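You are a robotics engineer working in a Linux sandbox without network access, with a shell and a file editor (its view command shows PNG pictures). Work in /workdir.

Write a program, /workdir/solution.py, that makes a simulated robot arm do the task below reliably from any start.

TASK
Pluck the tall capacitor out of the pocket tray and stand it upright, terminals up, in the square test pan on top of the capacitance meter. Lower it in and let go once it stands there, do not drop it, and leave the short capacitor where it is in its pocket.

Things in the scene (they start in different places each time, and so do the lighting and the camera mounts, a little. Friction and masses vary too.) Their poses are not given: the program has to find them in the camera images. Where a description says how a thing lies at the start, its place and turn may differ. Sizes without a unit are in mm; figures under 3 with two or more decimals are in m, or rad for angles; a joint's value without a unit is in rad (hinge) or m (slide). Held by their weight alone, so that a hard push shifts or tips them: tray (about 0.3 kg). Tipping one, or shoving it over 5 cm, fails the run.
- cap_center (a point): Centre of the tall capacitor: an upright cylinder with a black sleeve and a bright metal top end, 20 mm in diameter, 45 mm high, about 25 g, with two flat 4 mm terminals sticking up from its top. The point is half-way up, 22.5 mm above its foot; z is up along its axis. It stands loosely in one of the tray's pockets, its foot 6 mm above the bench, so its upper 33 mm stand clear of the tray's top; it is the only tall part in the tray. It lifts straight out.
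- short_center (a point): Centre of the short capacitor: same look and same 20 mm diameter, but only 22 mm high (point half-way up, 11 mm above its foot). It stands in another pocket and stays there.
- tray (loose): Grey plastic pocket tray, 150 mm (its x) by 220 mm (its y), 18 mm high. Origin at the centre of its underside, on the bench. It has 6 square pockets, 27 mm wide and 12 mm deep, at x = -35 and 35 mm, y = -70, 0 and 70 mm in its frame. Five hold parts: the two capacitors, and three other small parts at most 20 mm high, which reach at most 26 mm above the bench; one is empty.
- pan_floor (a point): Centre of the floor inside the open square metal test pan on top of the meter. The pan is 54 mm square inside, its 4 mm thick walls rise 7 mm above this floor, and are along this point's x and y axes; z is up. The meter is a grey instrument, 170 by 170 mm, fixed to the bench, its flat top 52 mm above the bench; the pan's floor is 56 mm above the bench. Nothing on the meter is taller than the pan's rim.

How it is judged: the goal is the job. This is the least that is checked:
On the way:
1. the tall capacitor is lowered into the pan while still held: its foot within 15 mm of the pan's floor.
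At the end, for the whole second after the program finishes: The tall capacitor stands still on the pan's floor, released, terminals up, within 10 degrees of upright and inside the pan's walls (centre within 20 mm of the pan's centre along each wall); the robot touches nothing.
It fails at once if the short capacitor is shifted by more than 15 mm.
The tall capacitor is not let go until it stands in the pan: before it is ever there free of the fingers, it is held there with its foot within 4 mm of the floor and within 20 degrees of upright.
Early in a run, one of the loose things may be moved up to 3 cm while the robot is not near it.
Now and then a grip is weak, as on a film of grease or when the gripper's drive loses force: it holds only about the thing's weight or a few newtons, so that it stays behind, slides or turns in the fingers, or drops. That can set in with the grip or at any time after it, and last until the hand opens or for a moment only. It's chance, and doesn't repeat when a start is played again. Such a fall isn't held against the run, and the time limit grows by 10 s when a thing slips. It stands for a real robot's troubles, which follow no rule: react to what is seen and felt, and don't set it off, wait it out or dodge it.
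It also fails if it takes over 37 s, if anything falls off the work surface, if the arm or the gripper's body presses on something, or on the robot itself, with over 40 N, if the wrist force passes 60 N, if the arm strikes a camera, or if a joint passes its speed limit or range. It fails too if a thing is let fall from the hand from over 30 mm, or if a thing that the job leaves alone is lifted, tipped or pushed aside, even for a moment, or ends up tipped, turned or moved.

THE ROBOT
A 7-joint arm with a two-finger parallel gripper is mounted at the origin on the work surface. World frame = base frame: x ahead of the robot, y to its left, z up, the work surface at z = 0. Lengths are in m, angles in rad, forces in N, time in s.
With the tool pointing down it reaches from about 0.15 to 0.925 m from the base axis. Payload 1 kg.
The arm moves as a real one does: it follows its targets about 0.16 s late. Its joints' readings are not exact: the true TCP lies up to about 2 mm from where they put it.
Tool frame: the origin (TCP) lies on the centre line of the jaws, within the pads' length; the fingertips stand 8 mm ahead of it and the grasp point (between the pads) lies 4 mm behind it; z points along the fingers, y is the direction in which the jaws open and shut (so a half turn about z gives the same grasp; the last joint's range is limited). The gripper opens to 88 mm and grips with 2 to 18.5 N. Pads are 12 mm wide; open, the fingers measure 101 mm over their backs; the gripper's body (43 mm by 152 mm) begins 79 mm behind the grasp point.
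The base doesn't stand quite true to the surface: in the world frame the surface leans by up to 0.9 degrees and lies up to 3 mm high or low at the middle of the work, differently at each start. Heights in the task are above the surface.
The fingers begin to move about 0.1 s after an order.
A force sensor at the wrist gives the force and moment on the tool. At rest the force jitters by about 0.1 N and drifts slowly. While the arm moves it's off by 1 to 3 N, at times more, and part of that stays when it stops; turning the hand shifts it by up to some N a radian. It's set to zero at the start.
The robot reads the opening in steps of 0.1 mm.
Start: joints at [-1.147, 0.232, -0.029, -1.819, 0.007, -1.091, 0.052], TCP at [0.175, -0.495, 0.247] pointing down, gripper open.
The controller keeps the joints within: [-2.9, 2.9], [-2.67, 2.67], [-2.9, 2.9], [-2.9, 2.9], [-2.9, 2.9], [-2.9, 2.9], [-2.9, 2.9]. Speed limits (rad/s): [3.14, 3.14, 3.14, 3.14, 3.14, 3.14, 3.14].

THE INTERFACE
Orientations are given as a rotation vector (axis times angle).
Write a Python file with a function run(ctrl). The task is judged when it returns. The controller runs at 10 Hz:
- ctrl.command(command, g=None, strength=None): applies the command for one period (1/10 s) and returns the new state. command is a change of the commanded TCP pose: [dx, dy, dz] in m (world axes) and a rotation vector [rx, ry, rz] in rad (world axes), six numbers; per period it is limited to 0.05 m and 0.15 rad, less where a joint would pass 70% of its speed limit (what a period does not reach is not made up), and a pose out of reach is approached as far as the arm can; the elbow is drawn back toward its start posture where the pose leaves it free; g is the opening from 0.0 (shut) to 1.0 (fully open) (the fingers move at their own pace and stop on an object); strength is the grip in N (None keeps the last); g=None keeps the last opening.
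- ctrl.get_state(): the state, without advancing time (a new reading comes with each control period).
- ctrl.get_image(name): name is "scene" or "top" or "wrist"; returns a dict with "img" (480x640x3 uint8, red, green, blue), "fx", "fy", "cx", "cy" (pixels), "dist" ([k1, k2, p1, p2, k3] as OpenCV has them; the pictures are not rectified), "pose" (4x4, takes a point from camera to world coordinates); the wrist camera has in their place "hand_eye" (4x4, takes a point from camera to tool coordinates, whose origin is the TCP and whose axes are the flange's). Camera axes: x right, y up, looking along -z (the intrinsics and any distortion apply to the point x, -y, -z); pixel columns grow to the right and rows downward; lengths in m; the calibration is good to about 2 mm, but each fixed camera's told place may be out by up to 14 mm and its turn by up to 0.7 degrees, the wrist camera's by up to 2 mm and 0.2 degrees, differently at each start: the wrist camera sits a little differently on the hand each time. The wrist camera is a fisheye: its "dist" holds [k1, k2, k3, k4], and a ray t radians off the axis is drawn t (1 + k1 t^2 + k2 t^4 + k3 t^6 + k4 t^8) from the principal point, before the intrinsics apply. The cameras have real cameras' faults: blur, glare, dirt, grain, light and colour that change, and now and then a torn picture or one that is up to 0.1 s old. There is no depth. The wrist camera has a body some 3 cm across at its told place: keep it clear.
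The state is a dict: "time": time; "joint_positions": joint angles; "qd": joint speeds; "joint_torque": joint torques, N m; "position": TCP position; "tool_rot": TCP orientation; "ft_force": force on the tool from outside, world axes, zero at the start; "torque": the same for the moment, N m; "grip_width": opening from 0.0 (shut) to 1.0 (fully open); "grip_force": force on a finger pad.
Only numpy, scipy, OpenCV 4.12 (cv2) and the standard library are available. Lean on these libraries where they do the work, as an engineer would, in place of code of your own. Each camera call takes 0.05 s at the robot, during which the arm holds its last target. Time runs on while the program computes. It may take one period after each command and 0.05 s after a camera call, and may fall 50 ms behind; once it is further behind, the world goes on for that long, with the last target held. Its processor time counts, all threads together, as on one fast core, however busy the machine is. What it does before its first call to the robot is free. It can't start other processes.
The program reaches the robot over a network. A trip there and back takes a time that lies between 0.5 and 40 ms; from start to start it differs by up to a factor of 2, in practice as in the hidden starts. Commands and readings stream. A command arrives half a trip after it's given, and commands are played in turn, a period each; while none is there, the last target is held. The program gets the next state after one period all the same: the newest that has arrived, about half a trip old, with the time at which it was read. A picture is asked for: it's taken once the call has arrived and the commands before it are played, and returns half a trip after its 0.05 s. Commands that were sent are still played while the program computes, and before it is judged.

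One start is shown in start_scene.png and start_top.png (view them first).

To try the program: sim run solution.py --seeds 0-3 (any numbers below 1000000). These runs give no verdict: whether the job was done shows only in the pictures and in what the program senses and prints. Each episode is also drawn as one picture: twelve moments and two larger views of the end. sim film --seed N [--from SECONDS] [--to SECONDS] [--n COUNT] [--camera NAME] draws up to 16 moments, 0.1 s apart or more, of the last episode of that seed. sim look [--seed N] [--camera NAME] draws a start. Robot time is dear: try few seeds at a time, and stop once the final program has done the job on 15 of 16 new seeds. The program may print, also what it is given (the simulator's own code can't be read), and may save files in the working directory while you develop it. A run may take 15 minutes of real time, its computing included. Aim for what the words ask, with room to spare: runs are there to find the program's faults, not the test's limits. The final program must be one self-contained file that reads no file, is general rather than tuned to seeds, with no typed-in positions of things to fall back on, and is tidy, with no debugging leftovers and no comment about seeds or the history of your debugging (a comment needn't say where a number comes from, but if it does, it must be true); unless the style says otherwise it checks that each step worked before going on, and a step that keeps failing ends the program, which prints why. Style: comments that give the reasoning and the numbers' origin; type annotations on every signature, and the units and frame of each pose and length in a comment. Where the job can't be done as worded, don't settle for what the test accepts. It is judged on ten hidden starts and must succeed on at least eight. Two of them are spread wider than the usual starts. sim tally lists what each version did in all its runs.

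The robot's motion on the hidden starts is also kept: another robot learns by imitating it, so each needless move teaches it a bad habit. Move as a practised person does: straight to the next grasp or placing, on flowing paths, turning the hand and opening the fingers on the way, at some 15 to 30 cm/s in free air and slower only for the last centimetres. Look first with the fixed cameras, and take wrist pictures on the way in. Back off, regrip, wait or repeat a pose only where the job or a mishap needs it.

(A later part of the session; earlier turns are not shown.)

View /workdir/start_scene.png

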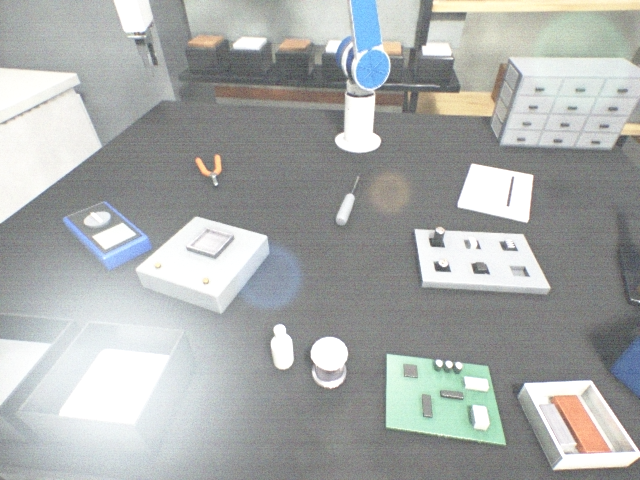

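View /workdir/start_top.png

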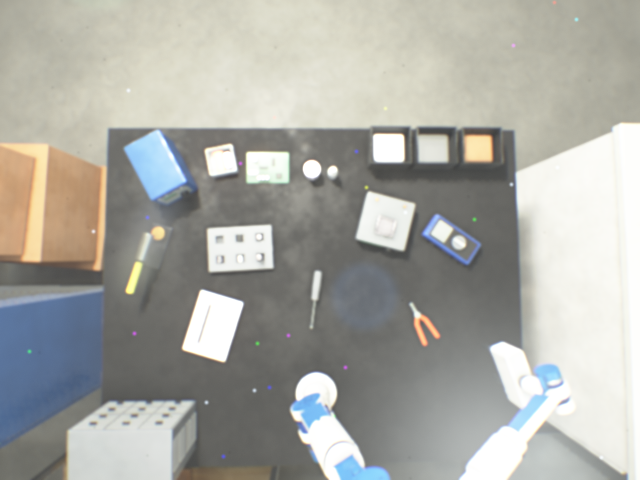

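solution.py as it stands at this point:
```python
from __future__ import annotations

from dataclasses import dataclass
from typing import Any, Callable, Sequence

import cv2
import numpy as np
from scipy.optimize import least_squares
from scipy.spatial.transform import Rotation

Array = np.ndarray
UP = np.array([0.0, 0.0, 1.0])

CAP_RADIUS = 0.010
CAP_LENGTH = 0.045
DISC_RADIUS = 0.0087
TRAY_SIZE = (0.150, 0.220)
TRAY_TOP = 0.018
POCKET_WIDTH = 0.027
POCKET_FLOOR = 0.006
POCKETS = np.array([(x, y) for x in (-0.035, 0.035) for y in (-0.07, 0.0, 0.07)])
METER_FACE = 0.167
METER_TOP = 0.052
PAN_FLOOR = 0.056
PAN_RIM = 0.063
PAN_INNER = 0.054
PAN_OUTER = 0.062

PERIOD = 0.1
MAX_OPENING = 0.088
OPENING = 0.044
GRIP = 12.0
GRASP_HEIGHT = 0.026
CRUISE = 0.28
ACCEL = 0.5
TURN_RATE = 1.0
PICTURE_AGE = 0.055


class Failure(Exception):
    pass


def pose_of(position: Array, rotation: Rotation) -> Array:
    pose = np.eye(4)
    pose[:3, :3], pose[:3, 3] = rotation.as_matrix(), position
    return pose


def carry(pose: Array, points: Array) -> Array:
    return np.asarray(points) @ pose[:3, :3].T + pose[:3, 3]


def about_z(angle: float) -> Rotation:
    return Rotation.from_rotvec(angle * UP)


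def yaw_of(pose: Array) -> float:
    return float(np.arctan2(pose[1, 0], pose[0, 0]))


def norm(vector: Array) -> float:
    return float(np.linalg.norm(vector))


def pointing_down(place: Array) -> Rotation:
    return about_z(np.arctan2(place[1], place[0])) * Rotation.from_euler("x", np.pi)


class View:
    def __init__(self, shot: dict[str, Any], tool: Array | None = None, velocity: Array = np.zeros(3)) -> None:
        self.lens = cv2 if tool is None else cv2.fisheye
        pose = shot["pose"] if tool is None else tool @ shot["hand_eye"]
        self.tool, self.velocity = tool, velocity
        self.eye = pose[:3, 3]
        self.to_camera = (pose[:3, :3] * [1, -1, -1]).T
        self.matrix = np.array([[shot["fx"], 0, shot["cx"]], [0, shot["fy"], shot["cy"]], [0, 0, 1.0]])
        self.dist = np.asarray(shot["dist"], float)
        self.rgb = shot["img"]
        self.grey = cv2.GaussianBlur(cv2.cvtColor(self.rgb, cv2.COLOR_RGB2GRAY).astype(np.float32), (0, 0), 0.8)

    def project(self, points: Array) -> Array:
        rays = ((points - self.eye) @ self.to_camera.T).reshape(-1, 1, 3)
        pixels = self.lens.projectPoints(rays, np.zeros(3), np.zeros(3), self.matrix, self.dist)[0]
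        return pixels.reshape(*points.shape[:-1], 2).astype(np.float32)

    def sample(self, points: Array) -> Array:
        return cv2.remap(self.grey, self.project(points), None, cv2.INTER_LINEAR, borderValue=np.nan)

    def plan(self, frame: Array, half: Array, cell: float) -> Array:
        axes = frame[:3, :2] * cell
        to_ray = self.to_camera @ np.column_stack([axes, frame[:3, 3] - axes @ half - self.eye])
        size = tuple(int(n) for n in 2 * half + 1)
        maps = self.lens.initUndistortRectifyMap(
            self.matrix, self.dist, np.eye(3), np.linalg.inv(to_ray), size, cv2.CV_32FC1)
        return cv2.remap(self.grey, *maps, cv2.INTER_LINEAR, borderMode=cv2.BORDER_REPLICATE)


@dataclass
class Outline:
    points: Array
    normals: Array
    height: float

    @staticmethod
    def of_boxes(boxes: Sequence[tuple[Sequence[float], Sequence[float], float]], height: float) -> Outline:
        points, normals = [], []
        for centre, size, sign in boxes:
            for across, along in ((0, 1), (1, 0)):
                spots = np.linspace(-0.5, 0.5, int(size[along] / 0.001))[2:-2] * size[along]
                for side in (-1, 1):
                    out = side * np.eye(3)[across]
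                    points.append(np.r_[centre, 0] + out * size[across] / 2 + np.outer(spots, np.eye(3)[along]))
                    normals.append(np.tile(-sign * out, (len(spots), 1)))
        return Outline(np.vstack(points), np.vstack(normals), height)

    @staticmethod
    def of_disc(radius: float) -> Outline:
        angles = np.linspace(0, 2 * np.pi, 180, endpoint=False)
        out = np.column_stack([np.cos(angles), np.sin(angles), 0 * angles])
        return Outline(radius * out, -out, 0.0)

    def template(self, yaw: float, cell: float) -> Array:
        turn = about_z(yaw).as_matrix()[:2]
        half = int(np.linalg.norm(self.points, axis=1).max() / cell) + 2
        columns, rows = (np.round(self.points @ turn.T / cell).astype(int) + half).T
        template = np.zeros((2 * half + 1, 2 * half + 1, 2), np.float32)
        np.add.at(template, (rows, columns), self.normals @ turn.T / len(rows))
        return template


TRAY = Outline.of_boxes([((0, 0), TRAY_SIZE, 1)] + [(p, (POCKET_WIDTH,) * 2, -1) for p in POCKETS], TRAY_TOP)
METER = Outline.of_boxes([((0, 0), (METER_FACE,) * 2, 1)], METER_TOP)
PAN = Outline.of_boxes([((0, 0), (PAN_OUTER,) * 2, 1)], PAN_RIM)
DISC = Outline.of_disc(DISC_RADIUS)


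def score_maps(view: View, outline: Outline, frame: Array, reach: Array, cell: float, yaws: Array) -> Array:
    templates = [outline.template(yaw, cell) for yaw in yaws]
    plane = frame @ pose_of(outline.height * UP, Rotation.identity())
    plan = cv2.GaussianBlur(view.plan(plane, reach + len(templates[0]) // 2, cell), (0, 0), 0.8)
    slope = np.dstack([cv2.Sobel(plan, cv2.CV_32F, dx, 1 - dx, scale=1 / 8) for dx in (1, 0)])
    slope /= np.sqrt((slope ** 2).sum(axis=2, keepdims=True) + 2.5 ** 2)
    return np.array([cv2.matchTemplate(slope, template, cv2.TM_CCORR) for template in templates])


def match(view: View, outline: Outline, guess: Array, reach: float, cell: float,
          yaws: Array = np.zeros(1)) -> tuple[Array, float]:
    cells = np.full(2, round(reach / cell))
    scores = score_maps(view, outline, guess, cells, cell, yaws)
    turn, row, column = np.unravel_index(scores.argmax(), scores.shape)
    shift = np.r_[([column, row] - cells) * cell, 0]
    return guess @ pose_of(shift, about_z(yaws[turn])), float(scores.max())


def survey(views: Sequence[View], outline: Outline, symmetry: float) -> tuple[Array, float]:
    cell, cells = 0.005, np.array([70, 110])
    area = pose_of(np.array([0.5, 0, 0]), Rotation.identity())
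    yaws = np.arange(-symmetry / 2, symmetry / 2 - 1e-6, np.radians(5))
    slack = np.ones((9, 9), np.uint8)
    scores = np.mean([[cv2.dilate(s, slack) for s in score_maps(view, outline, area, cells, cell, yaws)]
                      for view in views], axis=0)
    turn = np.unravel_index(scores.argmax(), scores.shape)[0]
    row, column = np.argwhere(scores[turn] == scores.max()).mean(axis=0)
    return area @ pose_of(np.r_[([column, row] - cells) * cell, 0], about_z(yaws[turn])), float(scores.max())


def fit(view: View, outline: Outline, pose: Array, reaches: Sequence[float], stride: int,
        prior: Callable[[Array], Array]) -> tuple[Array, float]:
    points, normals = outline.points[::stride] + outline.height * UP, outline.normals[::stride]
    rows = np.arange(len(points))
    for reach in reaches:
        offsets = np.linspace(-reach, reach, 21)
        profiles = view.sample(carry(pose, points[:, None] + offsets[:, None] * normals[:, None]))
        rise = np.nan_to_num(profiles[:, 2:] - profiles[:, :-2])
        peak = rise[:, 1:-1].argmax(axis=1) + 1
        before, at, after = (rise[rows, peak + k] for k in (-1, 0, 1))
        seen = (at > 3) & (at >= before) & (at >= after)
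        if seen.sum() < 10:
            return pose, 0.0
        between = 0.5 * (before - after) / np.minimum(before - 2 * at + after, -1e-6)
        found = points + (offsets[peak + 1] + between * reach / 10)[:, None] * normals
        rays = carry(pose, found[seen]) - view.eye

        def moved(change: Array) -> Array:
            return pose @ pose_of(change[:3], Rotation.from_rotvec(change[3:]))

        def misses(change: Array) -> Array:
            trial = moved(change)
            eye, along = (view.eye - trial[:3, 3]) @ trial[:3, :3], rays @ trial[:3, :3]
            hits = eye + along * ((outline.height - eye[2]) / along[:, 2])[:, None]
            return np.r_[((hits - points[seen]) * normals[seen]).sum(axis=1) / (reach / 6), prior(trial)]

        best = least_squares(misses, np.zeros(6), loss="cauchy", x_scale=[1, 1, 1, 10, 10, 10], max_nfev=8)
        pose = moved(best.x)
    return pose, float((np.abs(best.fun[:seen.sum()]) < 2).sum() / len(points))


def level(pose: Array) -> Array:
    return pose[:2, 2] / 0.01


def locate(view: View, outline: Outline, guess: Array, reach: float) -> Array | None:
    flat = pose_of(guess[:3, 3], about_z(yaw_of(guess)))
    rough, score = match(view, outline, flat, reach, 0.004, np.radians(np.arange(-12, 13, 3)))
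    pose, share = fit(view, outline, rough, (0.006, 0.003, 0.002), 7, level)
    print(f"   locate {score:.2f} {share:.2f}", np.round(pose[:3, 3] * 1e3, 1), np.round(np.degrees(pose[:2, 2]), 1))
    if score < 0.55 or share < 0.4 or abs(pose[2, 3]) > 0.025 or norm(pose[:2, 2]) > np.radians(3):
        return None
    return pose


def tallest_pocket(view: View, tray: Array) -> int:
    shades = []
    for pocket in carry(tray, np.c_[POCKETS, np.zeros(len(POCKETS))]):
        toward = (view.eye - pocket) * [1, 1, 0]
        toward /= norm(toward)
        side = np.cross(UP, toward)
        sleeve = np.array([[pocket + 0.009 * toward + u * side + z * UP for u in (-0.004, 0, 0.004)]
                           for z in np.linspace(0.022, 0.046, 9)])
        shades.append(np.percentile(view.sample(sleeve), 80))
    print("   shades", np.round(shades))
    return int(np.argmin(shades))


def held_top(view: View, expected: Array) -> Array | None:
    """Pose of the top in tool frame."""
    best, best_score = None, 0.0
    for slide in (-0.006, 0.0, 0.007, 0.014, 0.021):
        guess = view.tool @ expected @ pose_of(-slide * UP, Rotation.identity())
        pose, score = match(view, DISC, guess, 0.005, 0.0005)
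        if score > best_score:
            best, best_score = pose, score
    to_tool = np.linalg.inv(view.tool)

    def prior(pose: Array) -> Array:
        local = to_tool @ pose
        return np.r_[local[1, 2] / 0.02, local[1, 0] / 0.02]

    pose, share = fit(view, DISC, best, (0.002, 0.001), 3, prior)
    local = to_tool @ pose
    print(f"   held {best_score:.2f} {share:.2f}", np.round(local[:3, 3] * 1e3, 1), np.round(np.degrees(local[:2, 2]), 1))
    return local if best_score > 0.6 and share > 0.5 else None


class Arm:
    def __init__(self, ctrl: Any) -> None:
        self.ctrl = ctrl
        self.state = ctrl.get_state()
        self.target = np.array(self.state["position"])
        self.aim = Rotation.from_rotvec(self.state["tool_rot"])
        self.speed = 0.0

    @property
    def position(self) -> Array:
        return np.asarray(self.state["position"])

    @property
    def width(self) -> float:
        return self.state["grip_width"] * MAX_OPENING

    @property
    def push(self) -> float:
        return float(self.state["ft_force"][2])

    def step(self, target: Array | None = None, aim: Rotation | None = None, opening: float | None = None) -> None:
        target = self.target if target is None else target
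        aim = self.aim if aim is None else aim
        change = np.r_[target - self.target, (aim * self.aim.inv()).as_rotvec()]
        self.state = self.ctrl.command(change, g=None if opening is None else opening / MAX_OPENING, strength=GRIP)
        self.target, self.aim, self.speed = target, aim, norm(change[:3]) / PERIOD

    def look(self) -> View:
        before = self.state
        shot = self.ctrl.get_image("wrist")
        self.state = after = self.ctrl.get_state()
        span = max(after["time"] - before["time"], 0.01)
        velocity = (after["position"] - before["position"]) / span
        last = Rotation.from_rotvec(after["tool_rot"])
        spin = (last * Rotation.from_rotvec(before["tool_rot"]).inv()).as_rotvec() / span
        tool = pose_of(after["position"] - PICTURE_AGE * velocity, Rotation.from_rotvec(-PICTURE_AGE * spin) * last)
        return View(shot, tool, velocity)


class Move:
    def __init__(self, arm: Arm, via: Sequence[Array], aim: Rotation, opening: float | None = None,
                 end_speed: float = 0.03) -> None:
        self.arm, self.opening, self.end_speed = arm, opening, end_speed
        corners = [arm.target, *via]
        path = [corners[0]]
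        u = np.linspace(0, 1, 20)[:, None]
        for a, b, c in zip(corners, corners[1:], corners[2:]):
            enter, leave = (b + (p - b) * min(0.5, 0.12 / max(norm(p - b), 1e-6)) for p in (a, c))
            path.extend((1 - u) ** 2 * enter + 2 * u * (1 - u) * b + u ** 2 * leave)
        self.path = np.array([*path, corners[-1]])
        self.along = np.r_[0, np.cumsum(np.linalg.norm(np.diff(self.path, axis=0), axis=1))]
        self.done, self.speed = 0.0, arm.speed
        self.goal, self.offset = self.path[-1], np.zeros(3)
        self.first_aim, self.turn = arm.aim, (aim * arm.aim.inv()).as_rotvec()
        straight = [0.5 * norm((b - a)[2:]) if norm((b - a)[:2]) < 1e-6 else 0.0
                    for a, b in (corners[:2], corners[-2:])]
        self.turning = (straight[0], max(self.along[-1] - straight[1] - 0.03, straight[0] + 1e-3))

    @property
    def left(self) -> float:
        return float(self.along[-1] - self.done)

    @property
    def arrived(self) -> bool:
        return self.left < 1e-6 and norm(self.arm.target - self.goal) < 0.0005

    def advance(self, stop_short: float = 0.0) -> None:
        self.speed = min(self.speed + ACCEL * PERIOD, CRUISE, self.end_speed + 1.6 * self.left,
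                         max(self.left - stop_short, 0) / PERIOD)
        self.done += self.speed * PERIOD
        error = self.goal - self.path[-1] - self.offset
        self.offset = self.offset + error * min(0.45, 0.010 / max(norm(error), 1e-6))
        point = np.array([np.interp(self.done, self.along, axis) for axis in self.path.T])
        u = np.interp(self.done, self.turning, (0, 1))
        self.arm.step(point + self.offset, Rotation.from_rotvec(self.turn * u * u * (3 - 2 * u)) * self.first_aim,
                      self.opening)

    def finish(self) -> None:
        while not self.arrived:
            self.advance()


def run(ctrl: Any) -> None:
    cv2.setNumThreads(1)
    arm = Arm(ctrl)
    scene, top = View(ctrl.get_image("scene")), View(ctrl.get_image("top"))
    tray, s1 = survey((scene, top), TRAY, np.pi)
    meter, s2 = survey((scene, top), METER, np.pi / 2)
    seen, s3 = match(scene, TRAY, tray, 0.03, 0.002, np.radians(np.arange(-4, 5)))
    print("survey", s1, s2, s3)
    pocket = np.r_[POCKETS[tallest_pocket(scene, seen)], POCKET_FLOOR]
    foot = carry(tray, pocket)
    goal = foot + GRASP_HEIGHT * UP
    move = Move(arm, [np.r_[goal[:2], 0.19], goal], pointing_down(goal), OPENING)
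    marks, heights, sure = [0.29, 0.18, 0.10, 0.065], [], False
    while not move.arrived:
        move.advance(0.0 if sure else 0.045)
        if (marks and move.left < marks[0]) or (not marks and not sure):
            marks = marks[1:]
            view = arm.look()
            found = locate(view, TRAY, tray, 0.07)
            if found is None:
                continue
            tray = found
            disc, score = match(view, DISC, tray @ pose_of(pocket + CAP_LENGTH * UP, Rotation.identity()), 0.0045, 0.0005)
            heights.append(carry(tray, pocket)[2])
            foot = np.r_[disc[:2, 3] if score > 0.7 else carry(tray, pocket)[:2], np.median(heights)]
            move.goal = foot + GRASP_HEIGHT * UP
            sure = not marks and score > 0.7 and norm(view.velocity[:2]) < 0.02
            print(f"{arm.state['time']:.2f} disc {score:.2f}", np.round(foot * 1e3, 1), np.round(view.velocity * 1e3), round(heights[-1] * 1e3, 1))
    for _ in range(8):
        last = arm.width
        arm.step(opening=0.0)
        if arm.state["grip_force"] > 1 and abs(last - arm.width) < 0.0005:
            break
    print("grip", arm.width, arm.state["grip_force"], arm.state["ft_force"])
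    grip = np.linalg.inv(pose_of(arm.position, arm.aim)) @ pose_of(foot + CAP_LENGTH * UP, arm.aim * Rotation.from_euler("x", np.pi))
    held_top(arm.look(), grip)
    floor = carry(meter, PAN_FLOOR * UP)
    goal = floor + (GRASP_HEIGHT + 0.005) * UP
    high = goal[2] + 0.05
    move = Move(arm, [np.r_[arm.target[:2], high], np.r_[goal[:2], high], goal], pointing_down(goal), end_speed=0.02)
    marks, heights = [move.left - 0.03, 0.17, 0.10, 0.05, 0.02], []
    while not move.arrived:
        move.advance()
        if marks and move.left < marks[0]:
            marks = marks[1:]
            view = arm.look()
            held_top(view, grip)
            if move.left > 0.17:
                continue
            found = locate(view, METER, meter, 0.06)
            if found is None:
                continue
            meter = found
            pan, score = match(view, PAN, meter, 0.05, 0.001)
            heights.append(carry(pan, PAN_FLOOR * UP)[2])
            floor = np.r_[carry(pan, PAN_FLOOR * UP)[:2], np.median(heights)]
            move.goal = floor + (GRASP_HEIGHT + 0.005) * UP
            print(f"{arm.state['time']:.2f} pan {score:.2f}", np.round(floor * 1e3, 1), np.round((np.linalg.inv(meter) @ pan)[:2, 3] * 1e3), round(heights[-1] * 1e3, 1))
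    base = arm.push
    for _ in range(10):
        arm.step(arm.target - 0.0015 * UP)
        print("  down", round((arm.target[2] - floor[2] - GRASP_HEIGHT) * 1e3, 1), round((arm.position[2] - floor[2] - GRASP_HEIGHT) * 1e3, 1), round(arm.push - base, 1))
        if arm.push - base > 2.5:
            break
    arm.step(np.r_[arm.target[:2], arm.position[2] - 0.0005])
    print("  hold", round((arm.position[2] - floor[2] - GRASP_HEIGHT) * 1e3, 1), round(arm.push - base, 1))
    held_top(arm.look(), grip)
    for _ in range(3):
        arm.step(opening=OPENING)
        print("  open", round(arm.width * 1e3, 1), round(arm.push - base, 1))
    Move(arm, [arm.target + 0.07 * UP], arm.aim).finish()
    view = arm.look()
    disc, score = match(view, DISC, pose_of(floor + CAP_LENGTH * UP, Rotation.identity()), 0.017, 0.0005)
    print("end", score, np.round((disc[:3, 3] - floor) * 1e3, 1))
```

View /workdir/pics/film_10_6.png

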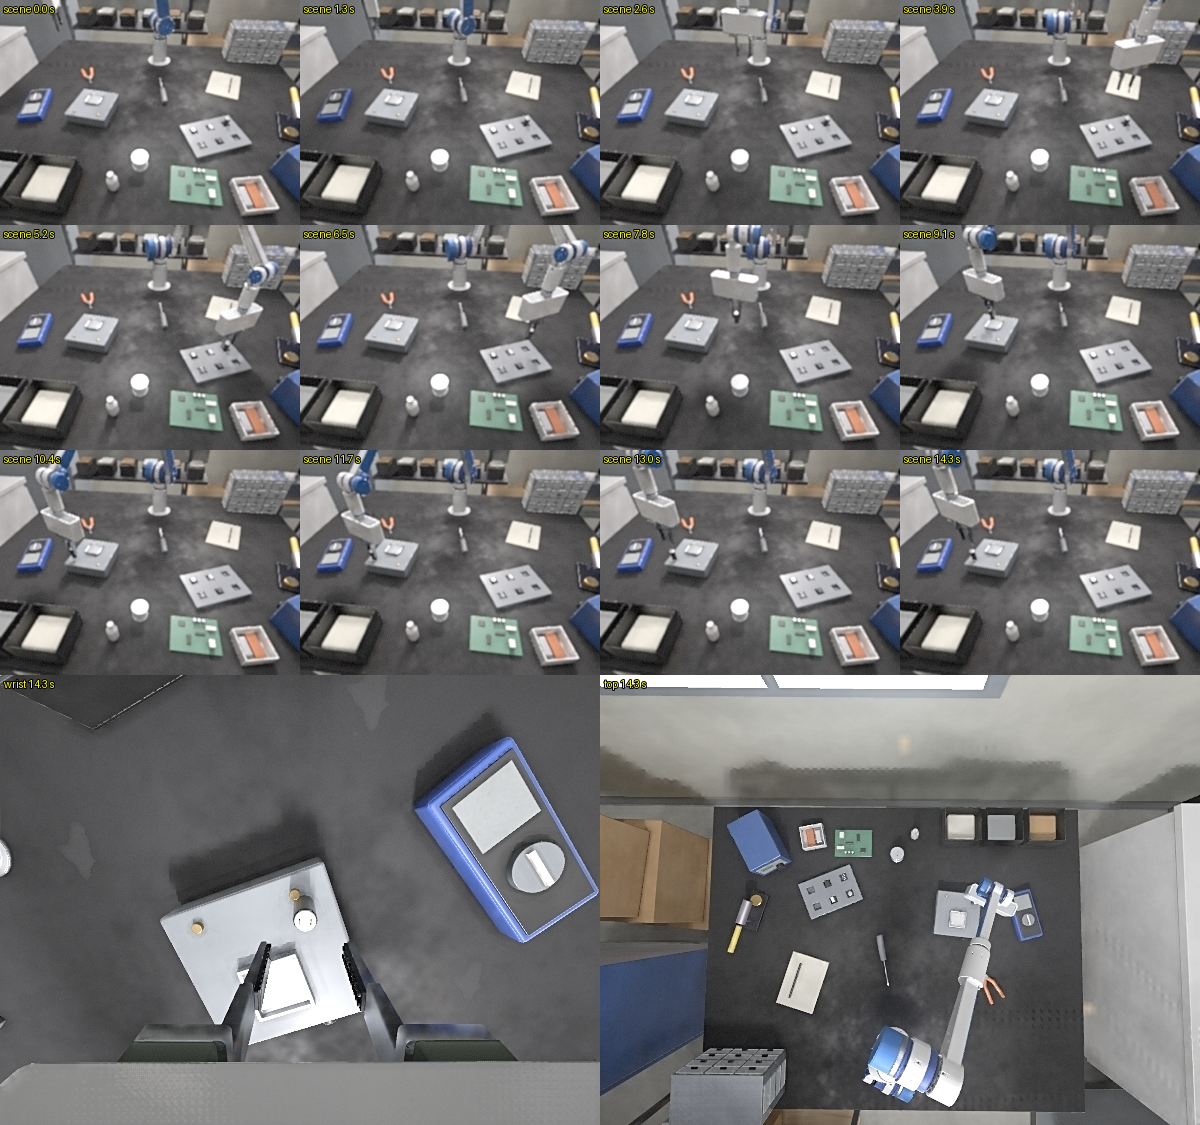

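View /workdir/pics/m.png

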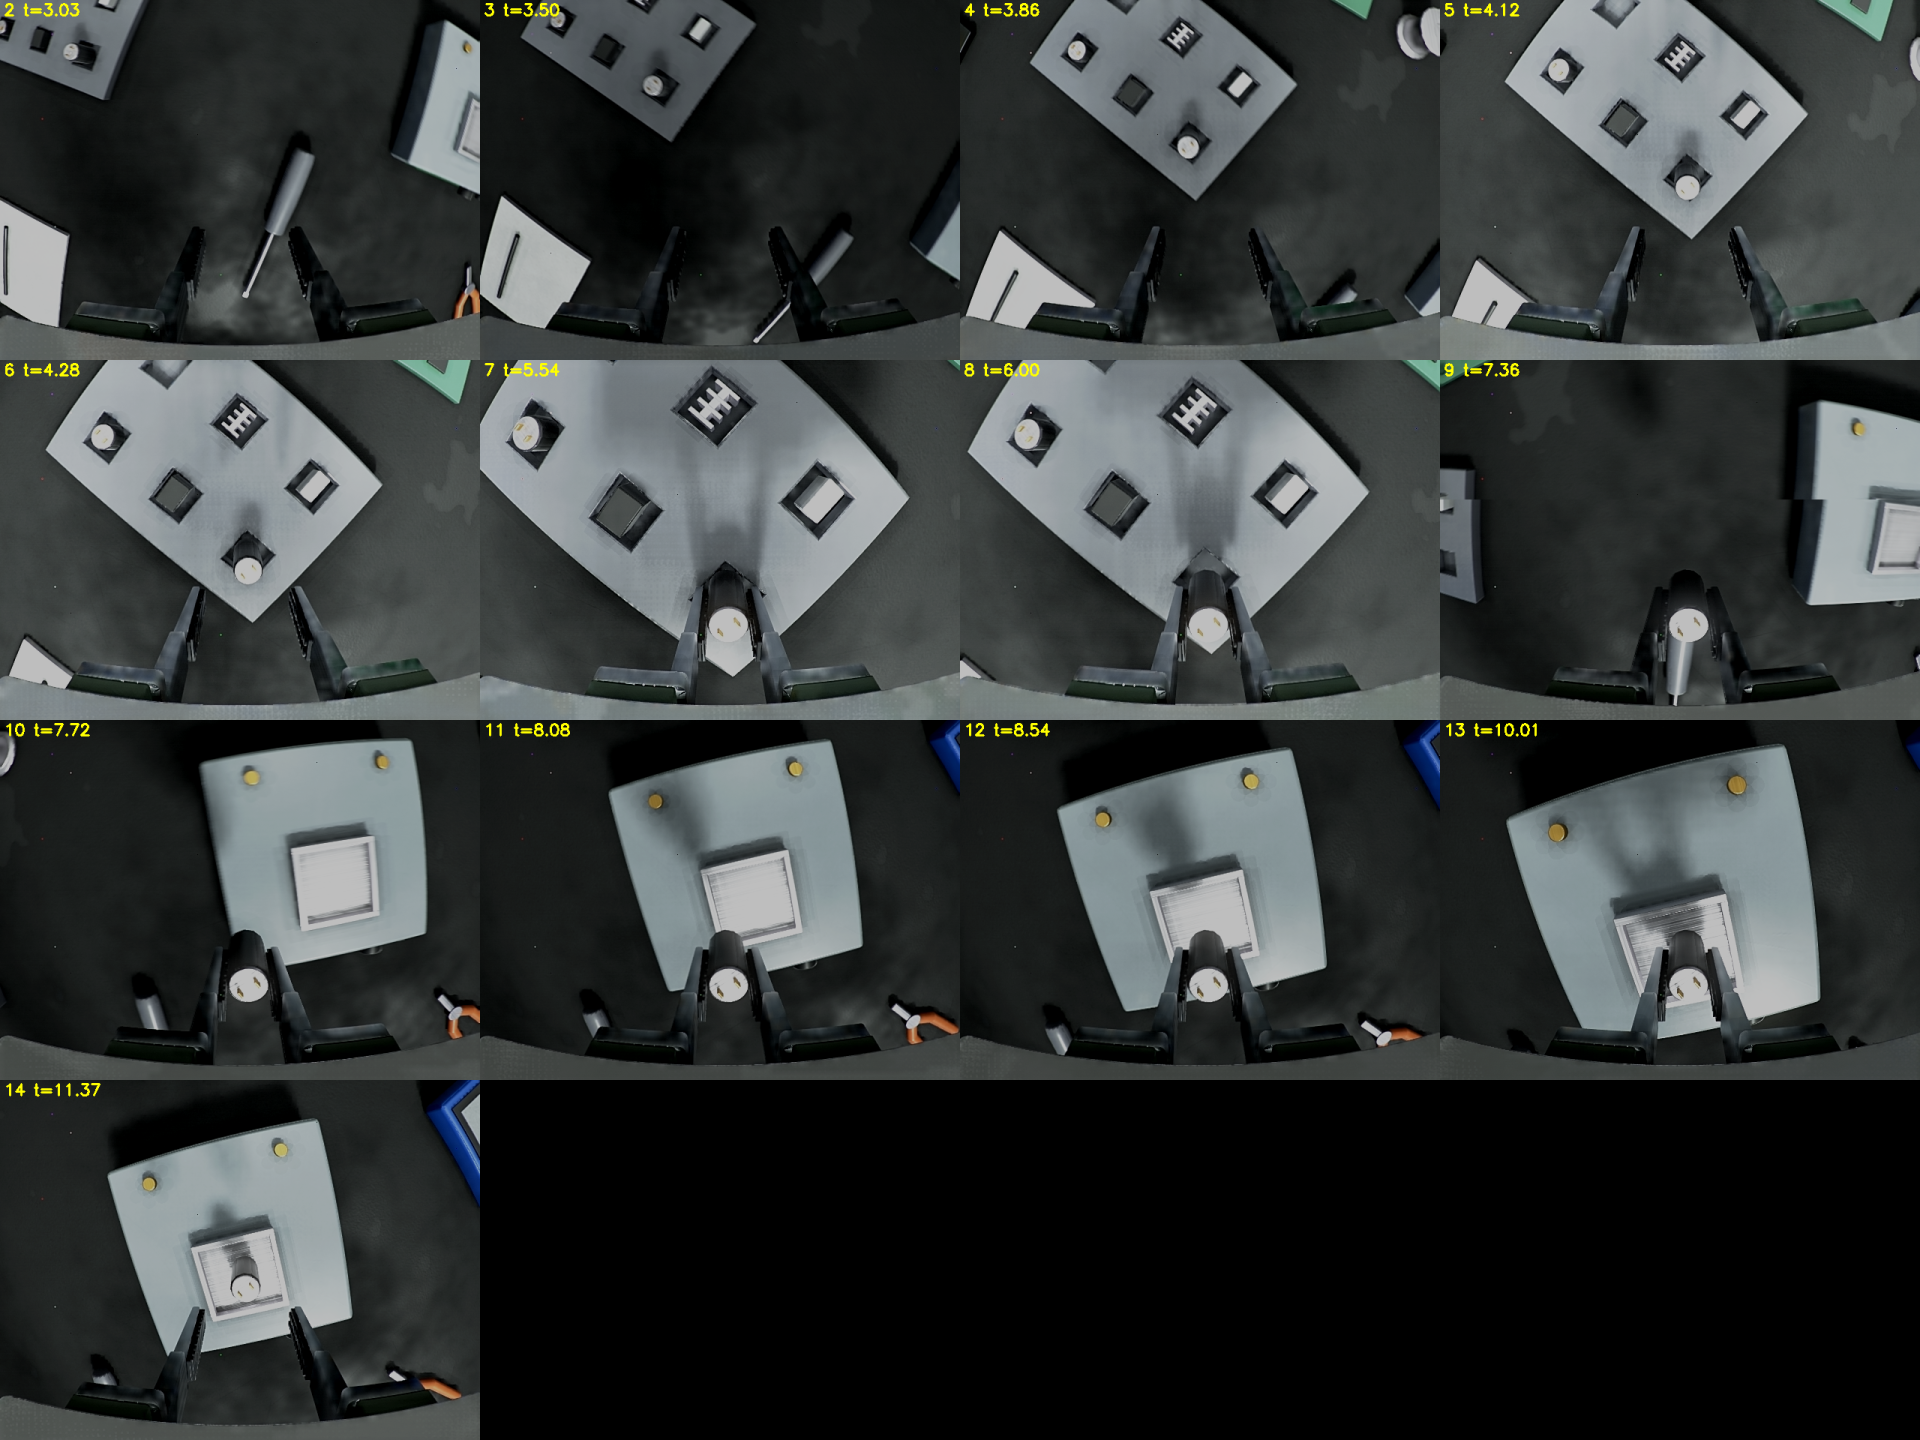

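```bash
cd /workdir; python3 - <<'E'
s=open('solution.py').read()
a=s.index("    marks, heights = [move.left - 0.03")
s=s[:a]+'''    import random
    frac=0.25+0.45*((abs(foot[0])*1e4)%1)
    while move.done<frac*move.along[-1]: move.advance()
    move.opening=0.03
    for _ in range(3): move.advance()
    p=arm.position.copy(); print("drop",frac,p,arm.state['time'])
    m=Move(arm,[np.r_[arm.target[:2],0.22]],arm.aim,0.06)
    while not m.arrived: m.advance()
    for k in range(4):
        arm.look(); ctrl.get_image("scene"); ctrl.get_image("top")
        for _ in range(7): arm.step()
'''
open('dev/run.py','w').write(s+open('dev/rec_tail.py').read())
E
sim run dev/run.py --seeds 12-15 | grep -v -e locate -e disc
```

```text
seed 12: ran (12.02 s, 0.35 s of it while the program computed)
  peaks (forces smoothed over 0.04 s; joint_speed as a share of its limit): {'wrist_N': 0.77, 'joint_speed': 0.14}
  printed:
    survey 0.806734561920166 0.9795764684677124 0.9047917127609253
       shades [147. 201. 193.  73. 249. 135.]
    grip 0.019646209714026325 11.998851299285889 [ 0.00839478 -0.03241576  0.49425703]
       held 0.82 0.73 [  0.2   0.3 -16.8] [-0.2  2.1]
    drop 0.6051387638592587 [0.5133756  0.04752033 0.1392059 ] 6.2167
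    data/r_1799220687285590353.pkl
seed 13: ran (12.08 s, 0.36 s of it while the program computed)
  peaks (forces smoothed over 0.04 s; joint_speed as a share of its limit): {'wrist_N': 0.85, 'joint_speed': 0.13}
  printed:
    survey 0.7862967252731323 0.9765111804008484 0.92340087890625
       shades [144.  43. 207. 214. 252. 143.]
    grip 0.019646209714026325 11.99750617146492 [ 0.28159466 -0.09433527 -0.19178765]
       held 0.68 0.50 [  0.9   1.4 -16.9] [-7.7  0.6]
    drop 0.5315339779078385 [0.57235534 0.19169491 0.13982391] 6.3333
    data/r_1799220687631190097.pkl
seed 14: ran (12.06 s, 0.42 s of it while the program computed)
  peaks (forces smoothed over 0.04 s; joint_speed as a share of its limit): {'wrist_N': 0.85, 'joint_speed': 0.14}
  printed:
    survey 0.8276697397232056 0.9784423112869263 0.8753633499145508
       shades [ 50. 177. 128. 160. 246. 157.]
    grip 0.019646209714026325 11.999739110469818 [-0.1415284   0.38712347  0.51201952]
       held 0.93 0.90 [ -0.9   0.9 -16.8] [ 0.7 -0.8]
    drop 0.6527634848494017 [0.54915305 0.14781309 0.13949872] 6.25
    data/r_1799220694259356529.pkl
seed 15: ran (12.87 s, 0.34 s of it while the program computed)
  peaks (forces smoothed over 0.04 s; joint_speed as a share of its limit): {'wrist_N': 0.75, 'joint_speed': 0.15}
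  printed:
    survey 0.8238396048545837 0.9810856580734253 0.9078408479690552
       shades [202.  52. 148.  92. 252. 113.]
    grip 0.019646209714026325 11.998086422681808 [-0.54711974 -0.16234327  0.16143605]
       held 0.74 0.73 [  0.7  -1.4 -17.7] [-4.8  1. ]
    drop 0.5921150245998887 [ 0.61989355 -0.03759803  0.1372203 ] 7.0667
    data/r_1799220687008683735.pkl
seed 12 drawn, picture: /workdir/pics/film_14_12.png
seed 13 drawn, picture: /workdir/pics/film_14_13.png
seed 14 drawn, picture: /workdir/pics/film_14_14.png
seed 15 drawn, picture: /workdir/pics/film_14_15.png
4 run
```

```bash
cd /workdir; cat > dev/v3.py <<'E'
import pickle,sys,cv2,numpy as np
rows=[]
for f in sys.argv[1:]:
    L=pickle.load(open(f,'rb'));I=[e for e in L if e[0]=='img']
    rows.append(np.hstack([I[k][2]['img'] for k in(-12,-3,-2)]))
cv2.imwrite('pics/m.png',np.vstack(rows)[:,:,::-1])
E
python3 dev/v3.py data/r_1799220687285590353.pkl data/r_1799220687631190097.pkl data/r_1799220694259356529.pkl data/r_1799220687008683735.pkl
```

View /workdir/pics/m.png

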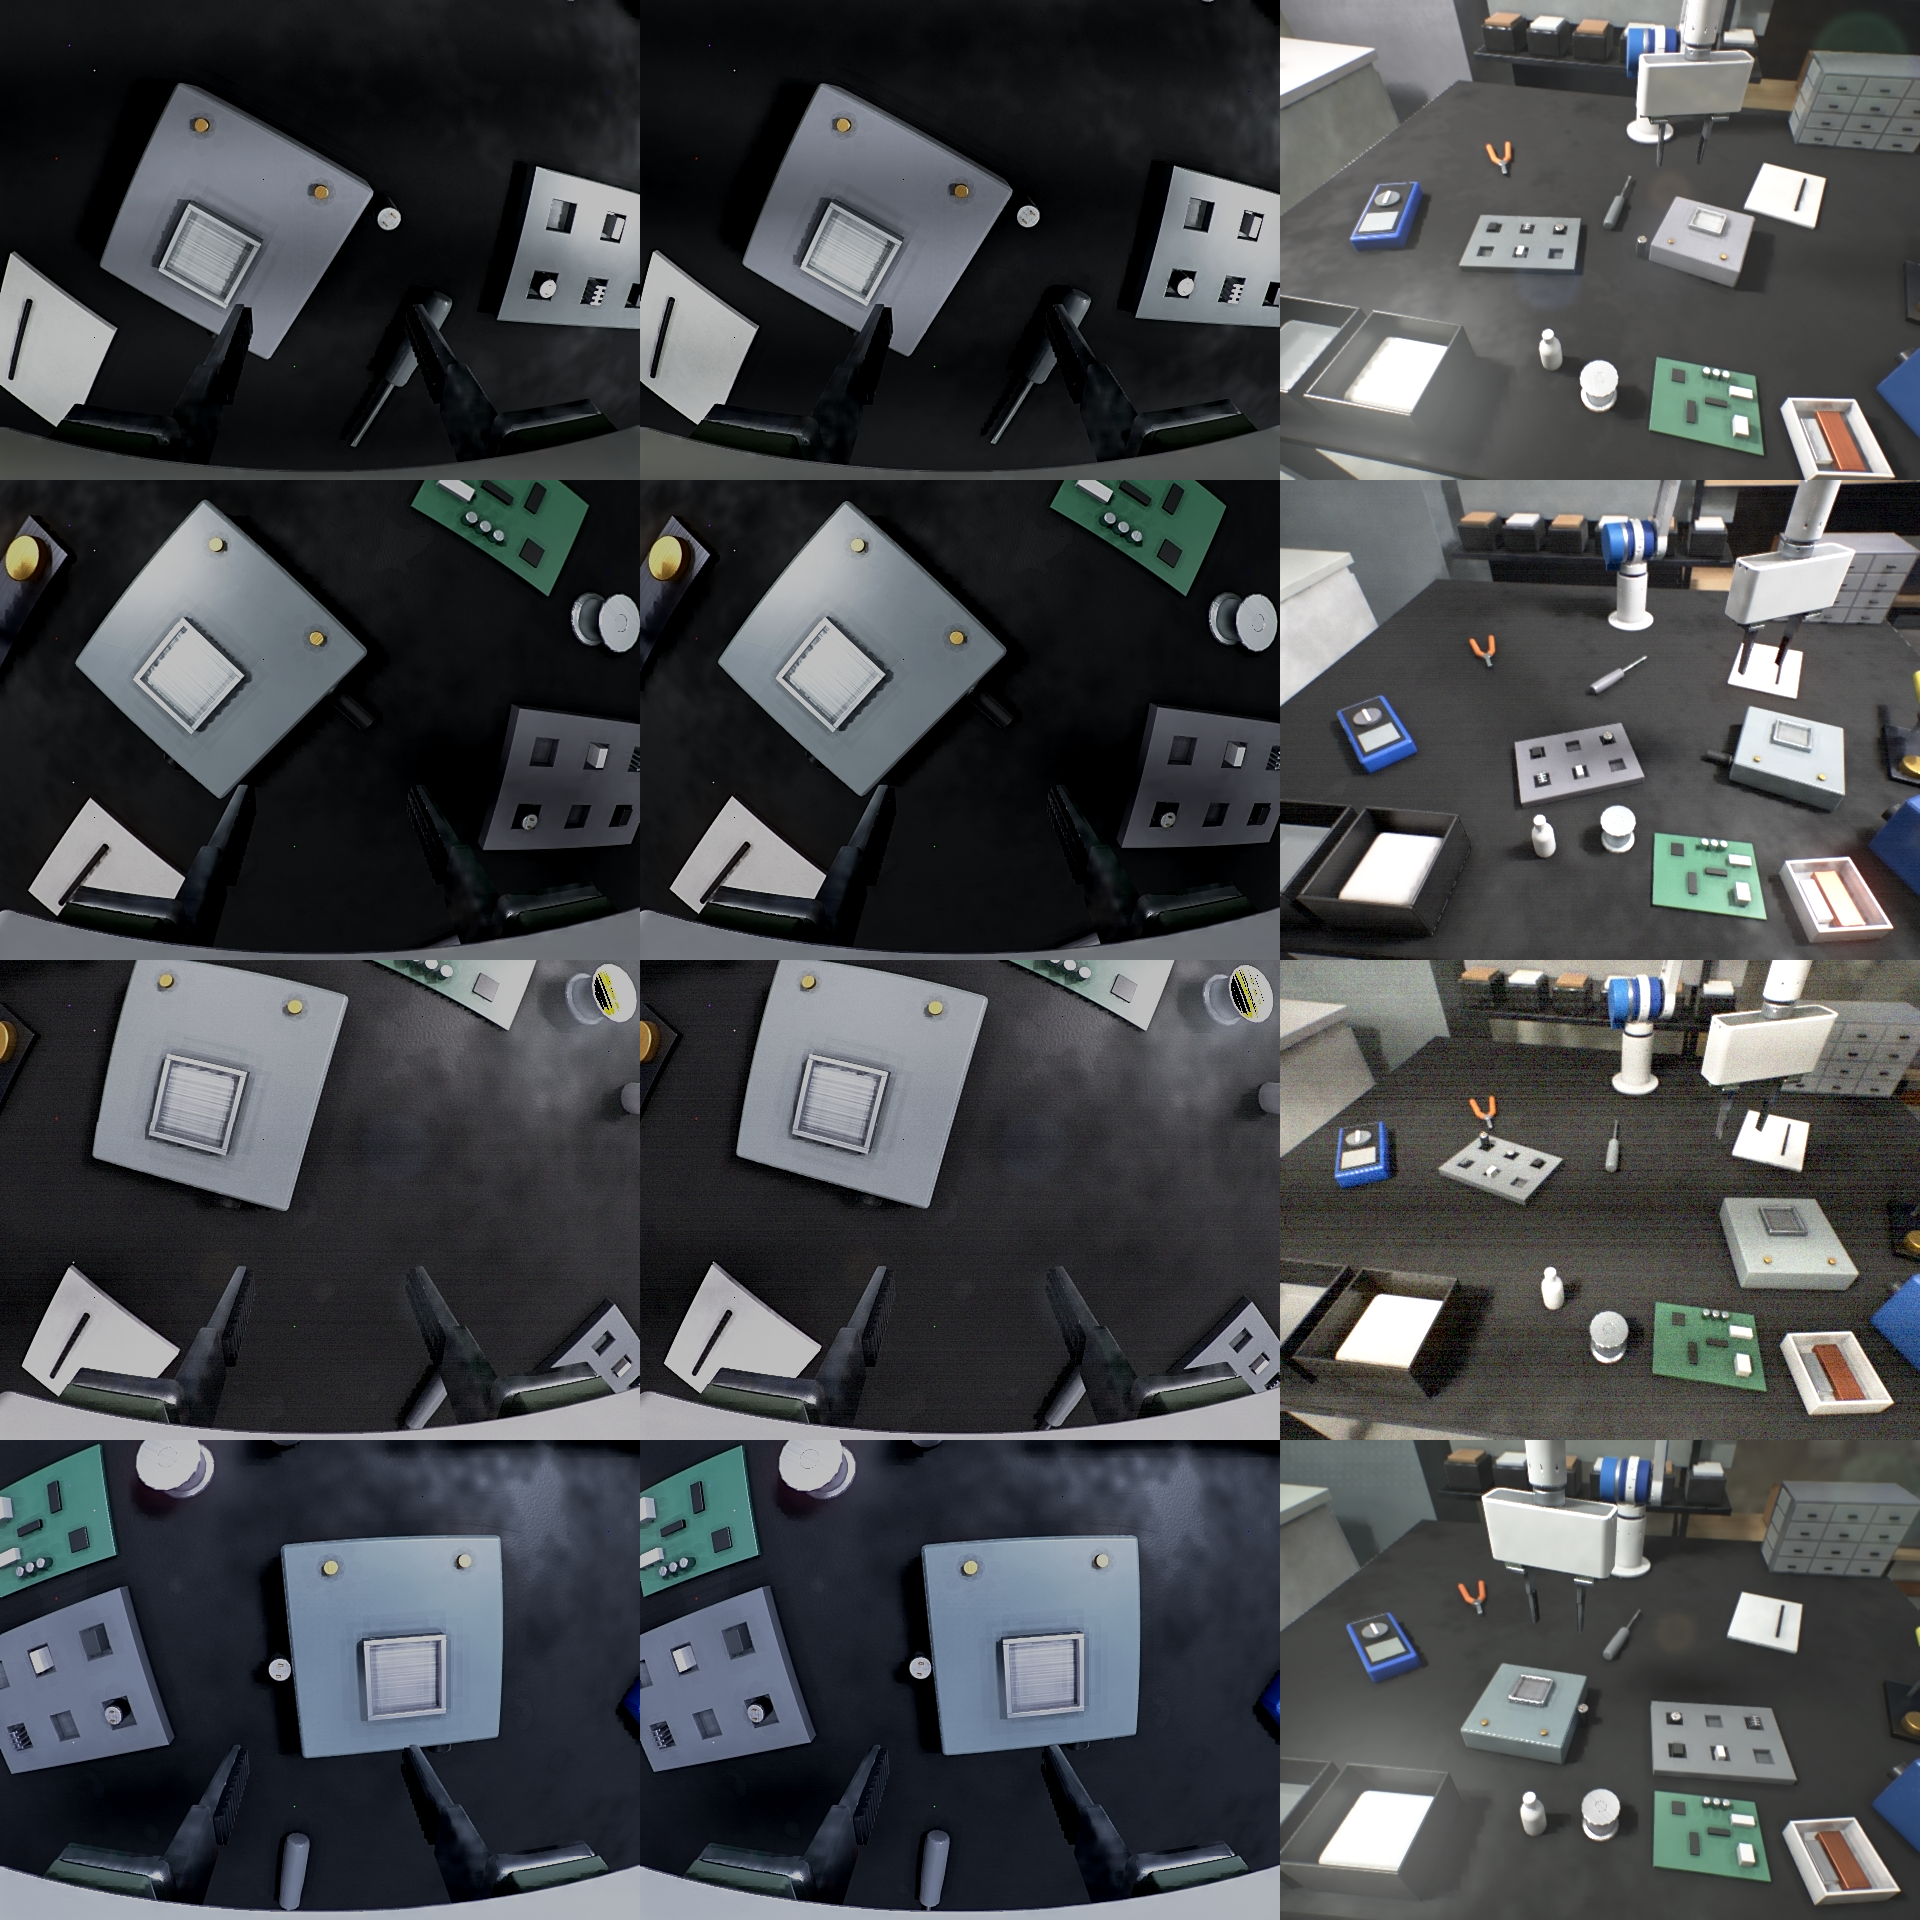

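```bash
cd /workdir; cat > dev/tr.py <<'E'
import pickle,sys,numpy as np
np.set_printoptions(precision=1,suppress=True,linewidth=200)
L=pickle.load(open(sys.argv[1],'rb'));a,b=map(float,sys.argv[2:4])
for e in L:
    s=e[-1]
    if a<=s['time']<=b: print(e[0],round(s['time'],2),e[2] if e[0]=='c' else e[1],s['position']*1e3,s['ft_force'],round(s['grip_width']*88,1),round(s['grip_force'],2), np.round(s['joint_positions'],2).tolist() if len(sys.argv)>4 else '')
E
python3 dev/tr.py data/r_1799220694259356529.pkl 3.5 6.3; python3 dev/tr.py data/r_1799220687008683735.pkl 4.8 7.3; sim film --seed 14 --from 4.2 --to 5.7 --n 16 --camera wrist
```

```text
c 3.59 0.0 [ 398.9 -312.2   31.8] [0.1 0.5 0. ] 33.8 0.0 
c 3.69 0.0 [ 398.6 -312.    31.6] [0.1 0.5 1. ] 19.6 12.0 
c 3.79 0.0 [ 398.6 -312.    31.6] [-0.1  0.4  0.5] 19.6 12.0 
img 3.85 wrist [ 398.7 -312.    31.6] [0.  0.2 0.2] 19.7 6.72 
c 3.95 None [ 398.8 -312.1   31.7] [ 0.   0.1 -0.3] 20.0 0.93 
c 4.05 None [ 398.5 -311.8   33.7] [ 0.7 -0.2 -0.4] 20.0 0.89 
c 4.15 None [ 398.5 -311.9   41.3] [-1.1 -0.1 -0.4] 19.9 0.89 
c 4.25 None [ 398.9 -312.2   54.3] [-1.   0.4 -0.3] 19.7 0.86 
c 4.35 None [ 399.2 -312.1   71.8] [ 0.6  1.4 -1.8] 3.2 0.0 
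c 4.45 None [ 400.8 -308.6   92.8] [ 0.6  1.  -0.8] 0.5 0.0 
c 4.55 None [ 404.8 -296.7  112.3] [0.3 0.2 0.1] 0.5 0.0 
c 4.65 None [ 412.9 -276.8  126.4] [ 0.4  0.1 -0.4] 0.5 0.0 
c 4.75 None [ 421.3 -251.6  133.8] [0.5 0.1 1. ] 0.5 0.0 
c 4.85 None [ 429.7 -225.2  137.2] [-0.6  0.2  0.1] 0.5 0.0 
c 4.95 None [ 438.2 -198.6  138.4] [-0.1  0.6 -1.3] 0.5 0.0 
c 5.05 None [ 446.7 -171.9  138.7] [ 0.7 -1.3 -2.8] 0.5 0.0 
c 5.15 None [ 455.3 -145.2  138.8] [ 1.1 -0.4  0.2] 0.5 0.0 
c 5.25 None [ 464.  -118.5  138.8] [ 0.9 -0.5 -0. ] 0.5 0.0 
c 5.35 None [471.4 -91.7 139. ] [ 1.  -0.8  0.4] 0.5 0.0 
c 5.45 None [479.9 -65.1 139.2] [-2.4 -1.8 -0.3] 0.5 0.0 
c 5.55 None [488.6 -38.5 139.3] [ 1.8 -1.1  0.3] 0.5 0.0 
c 5.65 None [497.2 -11.9 139.3] [ 0.5 -0.2 -1.2] 0.5 0.0 
c 5.75 None [505.9  14.7 139.3] [0.3 0.9 1. ] 0.5 0.0 
c 5.85 None [514.5  41.3 139.4] [-1.  -0.6 -0.4] 0.5 0.0 
c 5.95 None [523.2  67.9 139.4] [-2.8  0.6 -0.7] 0.5 0.0 
c 6.05 0.34090909090909094 [531.9  94.5 139.4] [ 0.4 -1.8  0.9] 0.5 0.0 
c 6.15 0.34090909090909094 [540.5 121.2 139.5] [-0.4  0.4 -1.6] 10.7 0.0 
c 6.25 0.34090909090909094 [549.2 147.8 139.5] [ 1.1  0.8 -1.1] 26.1 0.0 
c 4.81 0.5 [601.2 194.1  48.9] [-0.3  0.2 -0.2] 44.0 0.0 
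c 4.91 0.5 [601.2 194.1  43.2] [ 0.6 -0.4 -0.1] 44.0 0.0 
c 5.01 0.5 [601.2 194.1  38.4] [-0.1  0.   0.8] 44.0 0.0 
c 5.11 0.5 [601.  194.1  34.5] [-0.6 -0.7  0.7] 44.0 0.0 
c 5.21 0.0 [600.5 193.9  32.3] [-0.4 -0.3  0.3] 44.0 0.0 
c 5.31 0.0 [600.  193.7  31.5] [-0.4 -0.2  0.4] 33.8 0.0 
c 5.41 0.0 [600.4 193.8  31.6] [-0.3 -0.4  0.3] 19.6 12.0 
c 5.51 0.0 [600.7 193.9  31.8] [-0.5 -0.2  0.2] 19.6 12.0 
img 5.57 wrist [600.9 194.   31.8] [-0.6 -0.1 -0.1] 19.6 12.0 
c 5.67 None [601.  194.1  32. ] [-0.7 -0.2 -0.1] 19.6 12.0 
c 5.77 None [600.5 194.   33.6] [-0.9 -0.6 -0.6] 19.6 12.0 
c 5.87 None [600.4 193.8  41.1] [-0.6 -0.4 -1.3] 19.6 12.0 
c 5.97 None [600.8 193.9  54.3] [-0.2  0.5 -1.5] 19.6 12.0 
c 6.07 None [601.2 193.8  72.1] [-0.9  0.9 -0.5] 19.6 12.0 
c 6.17 None [601.7 191.1  93.3] [-0.6 -0.2  1.1] 19.6 12.0 
c 6.27 None [603.2 178.4 112.8] [0.9 0.7 2.1] 19.6 12.0 
c 6.37 None [605.4 155.1 125.9] [-1.5  0.4  0.5] 19.6 12.0 
c 6.47 None [608.1 127.5 133. ] [ 0.7 -1.3 -1.6] 19.6 12.0 
c 6.57 None [610.7  99.2 136.3] [-2.4  1.4  0.2] 19.6 12.0 
c 6.67 None [612.3  71.1 136.9] [-0.5  0.2  0.2] 19.6 12.0 
c 6.77 None [613.1  43.1 137.3] [-2.7  0.8 -0.9] 19.6 12.0 
c 6.87 0.34090909090909094 [615.5  15.4 137.7] [-0.7  0.5  0.1] 19.6 12.0 
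c 6.97 0.34090909090909094 [617.9 -12.2 137.7] [-2.   2.   0.7] 27.4 0.0 
c 7.07 0.34090909090909094 [619.9 -37.6 137.2] [-1.3 -0.1  1.3] 29.7 0.0 
c 7.17 0.6818181818181819 [621.2 -58.4 136.9] [ 0.2 -1.5 -1.8] 29.9 0.0 
c 7.27 0.6818181818181819 [621.5 -67.8 143.7] [-0.9 -1.5  0.2] 40.2 0.0 
picture: /workdir/pics/part_0_14.png
```

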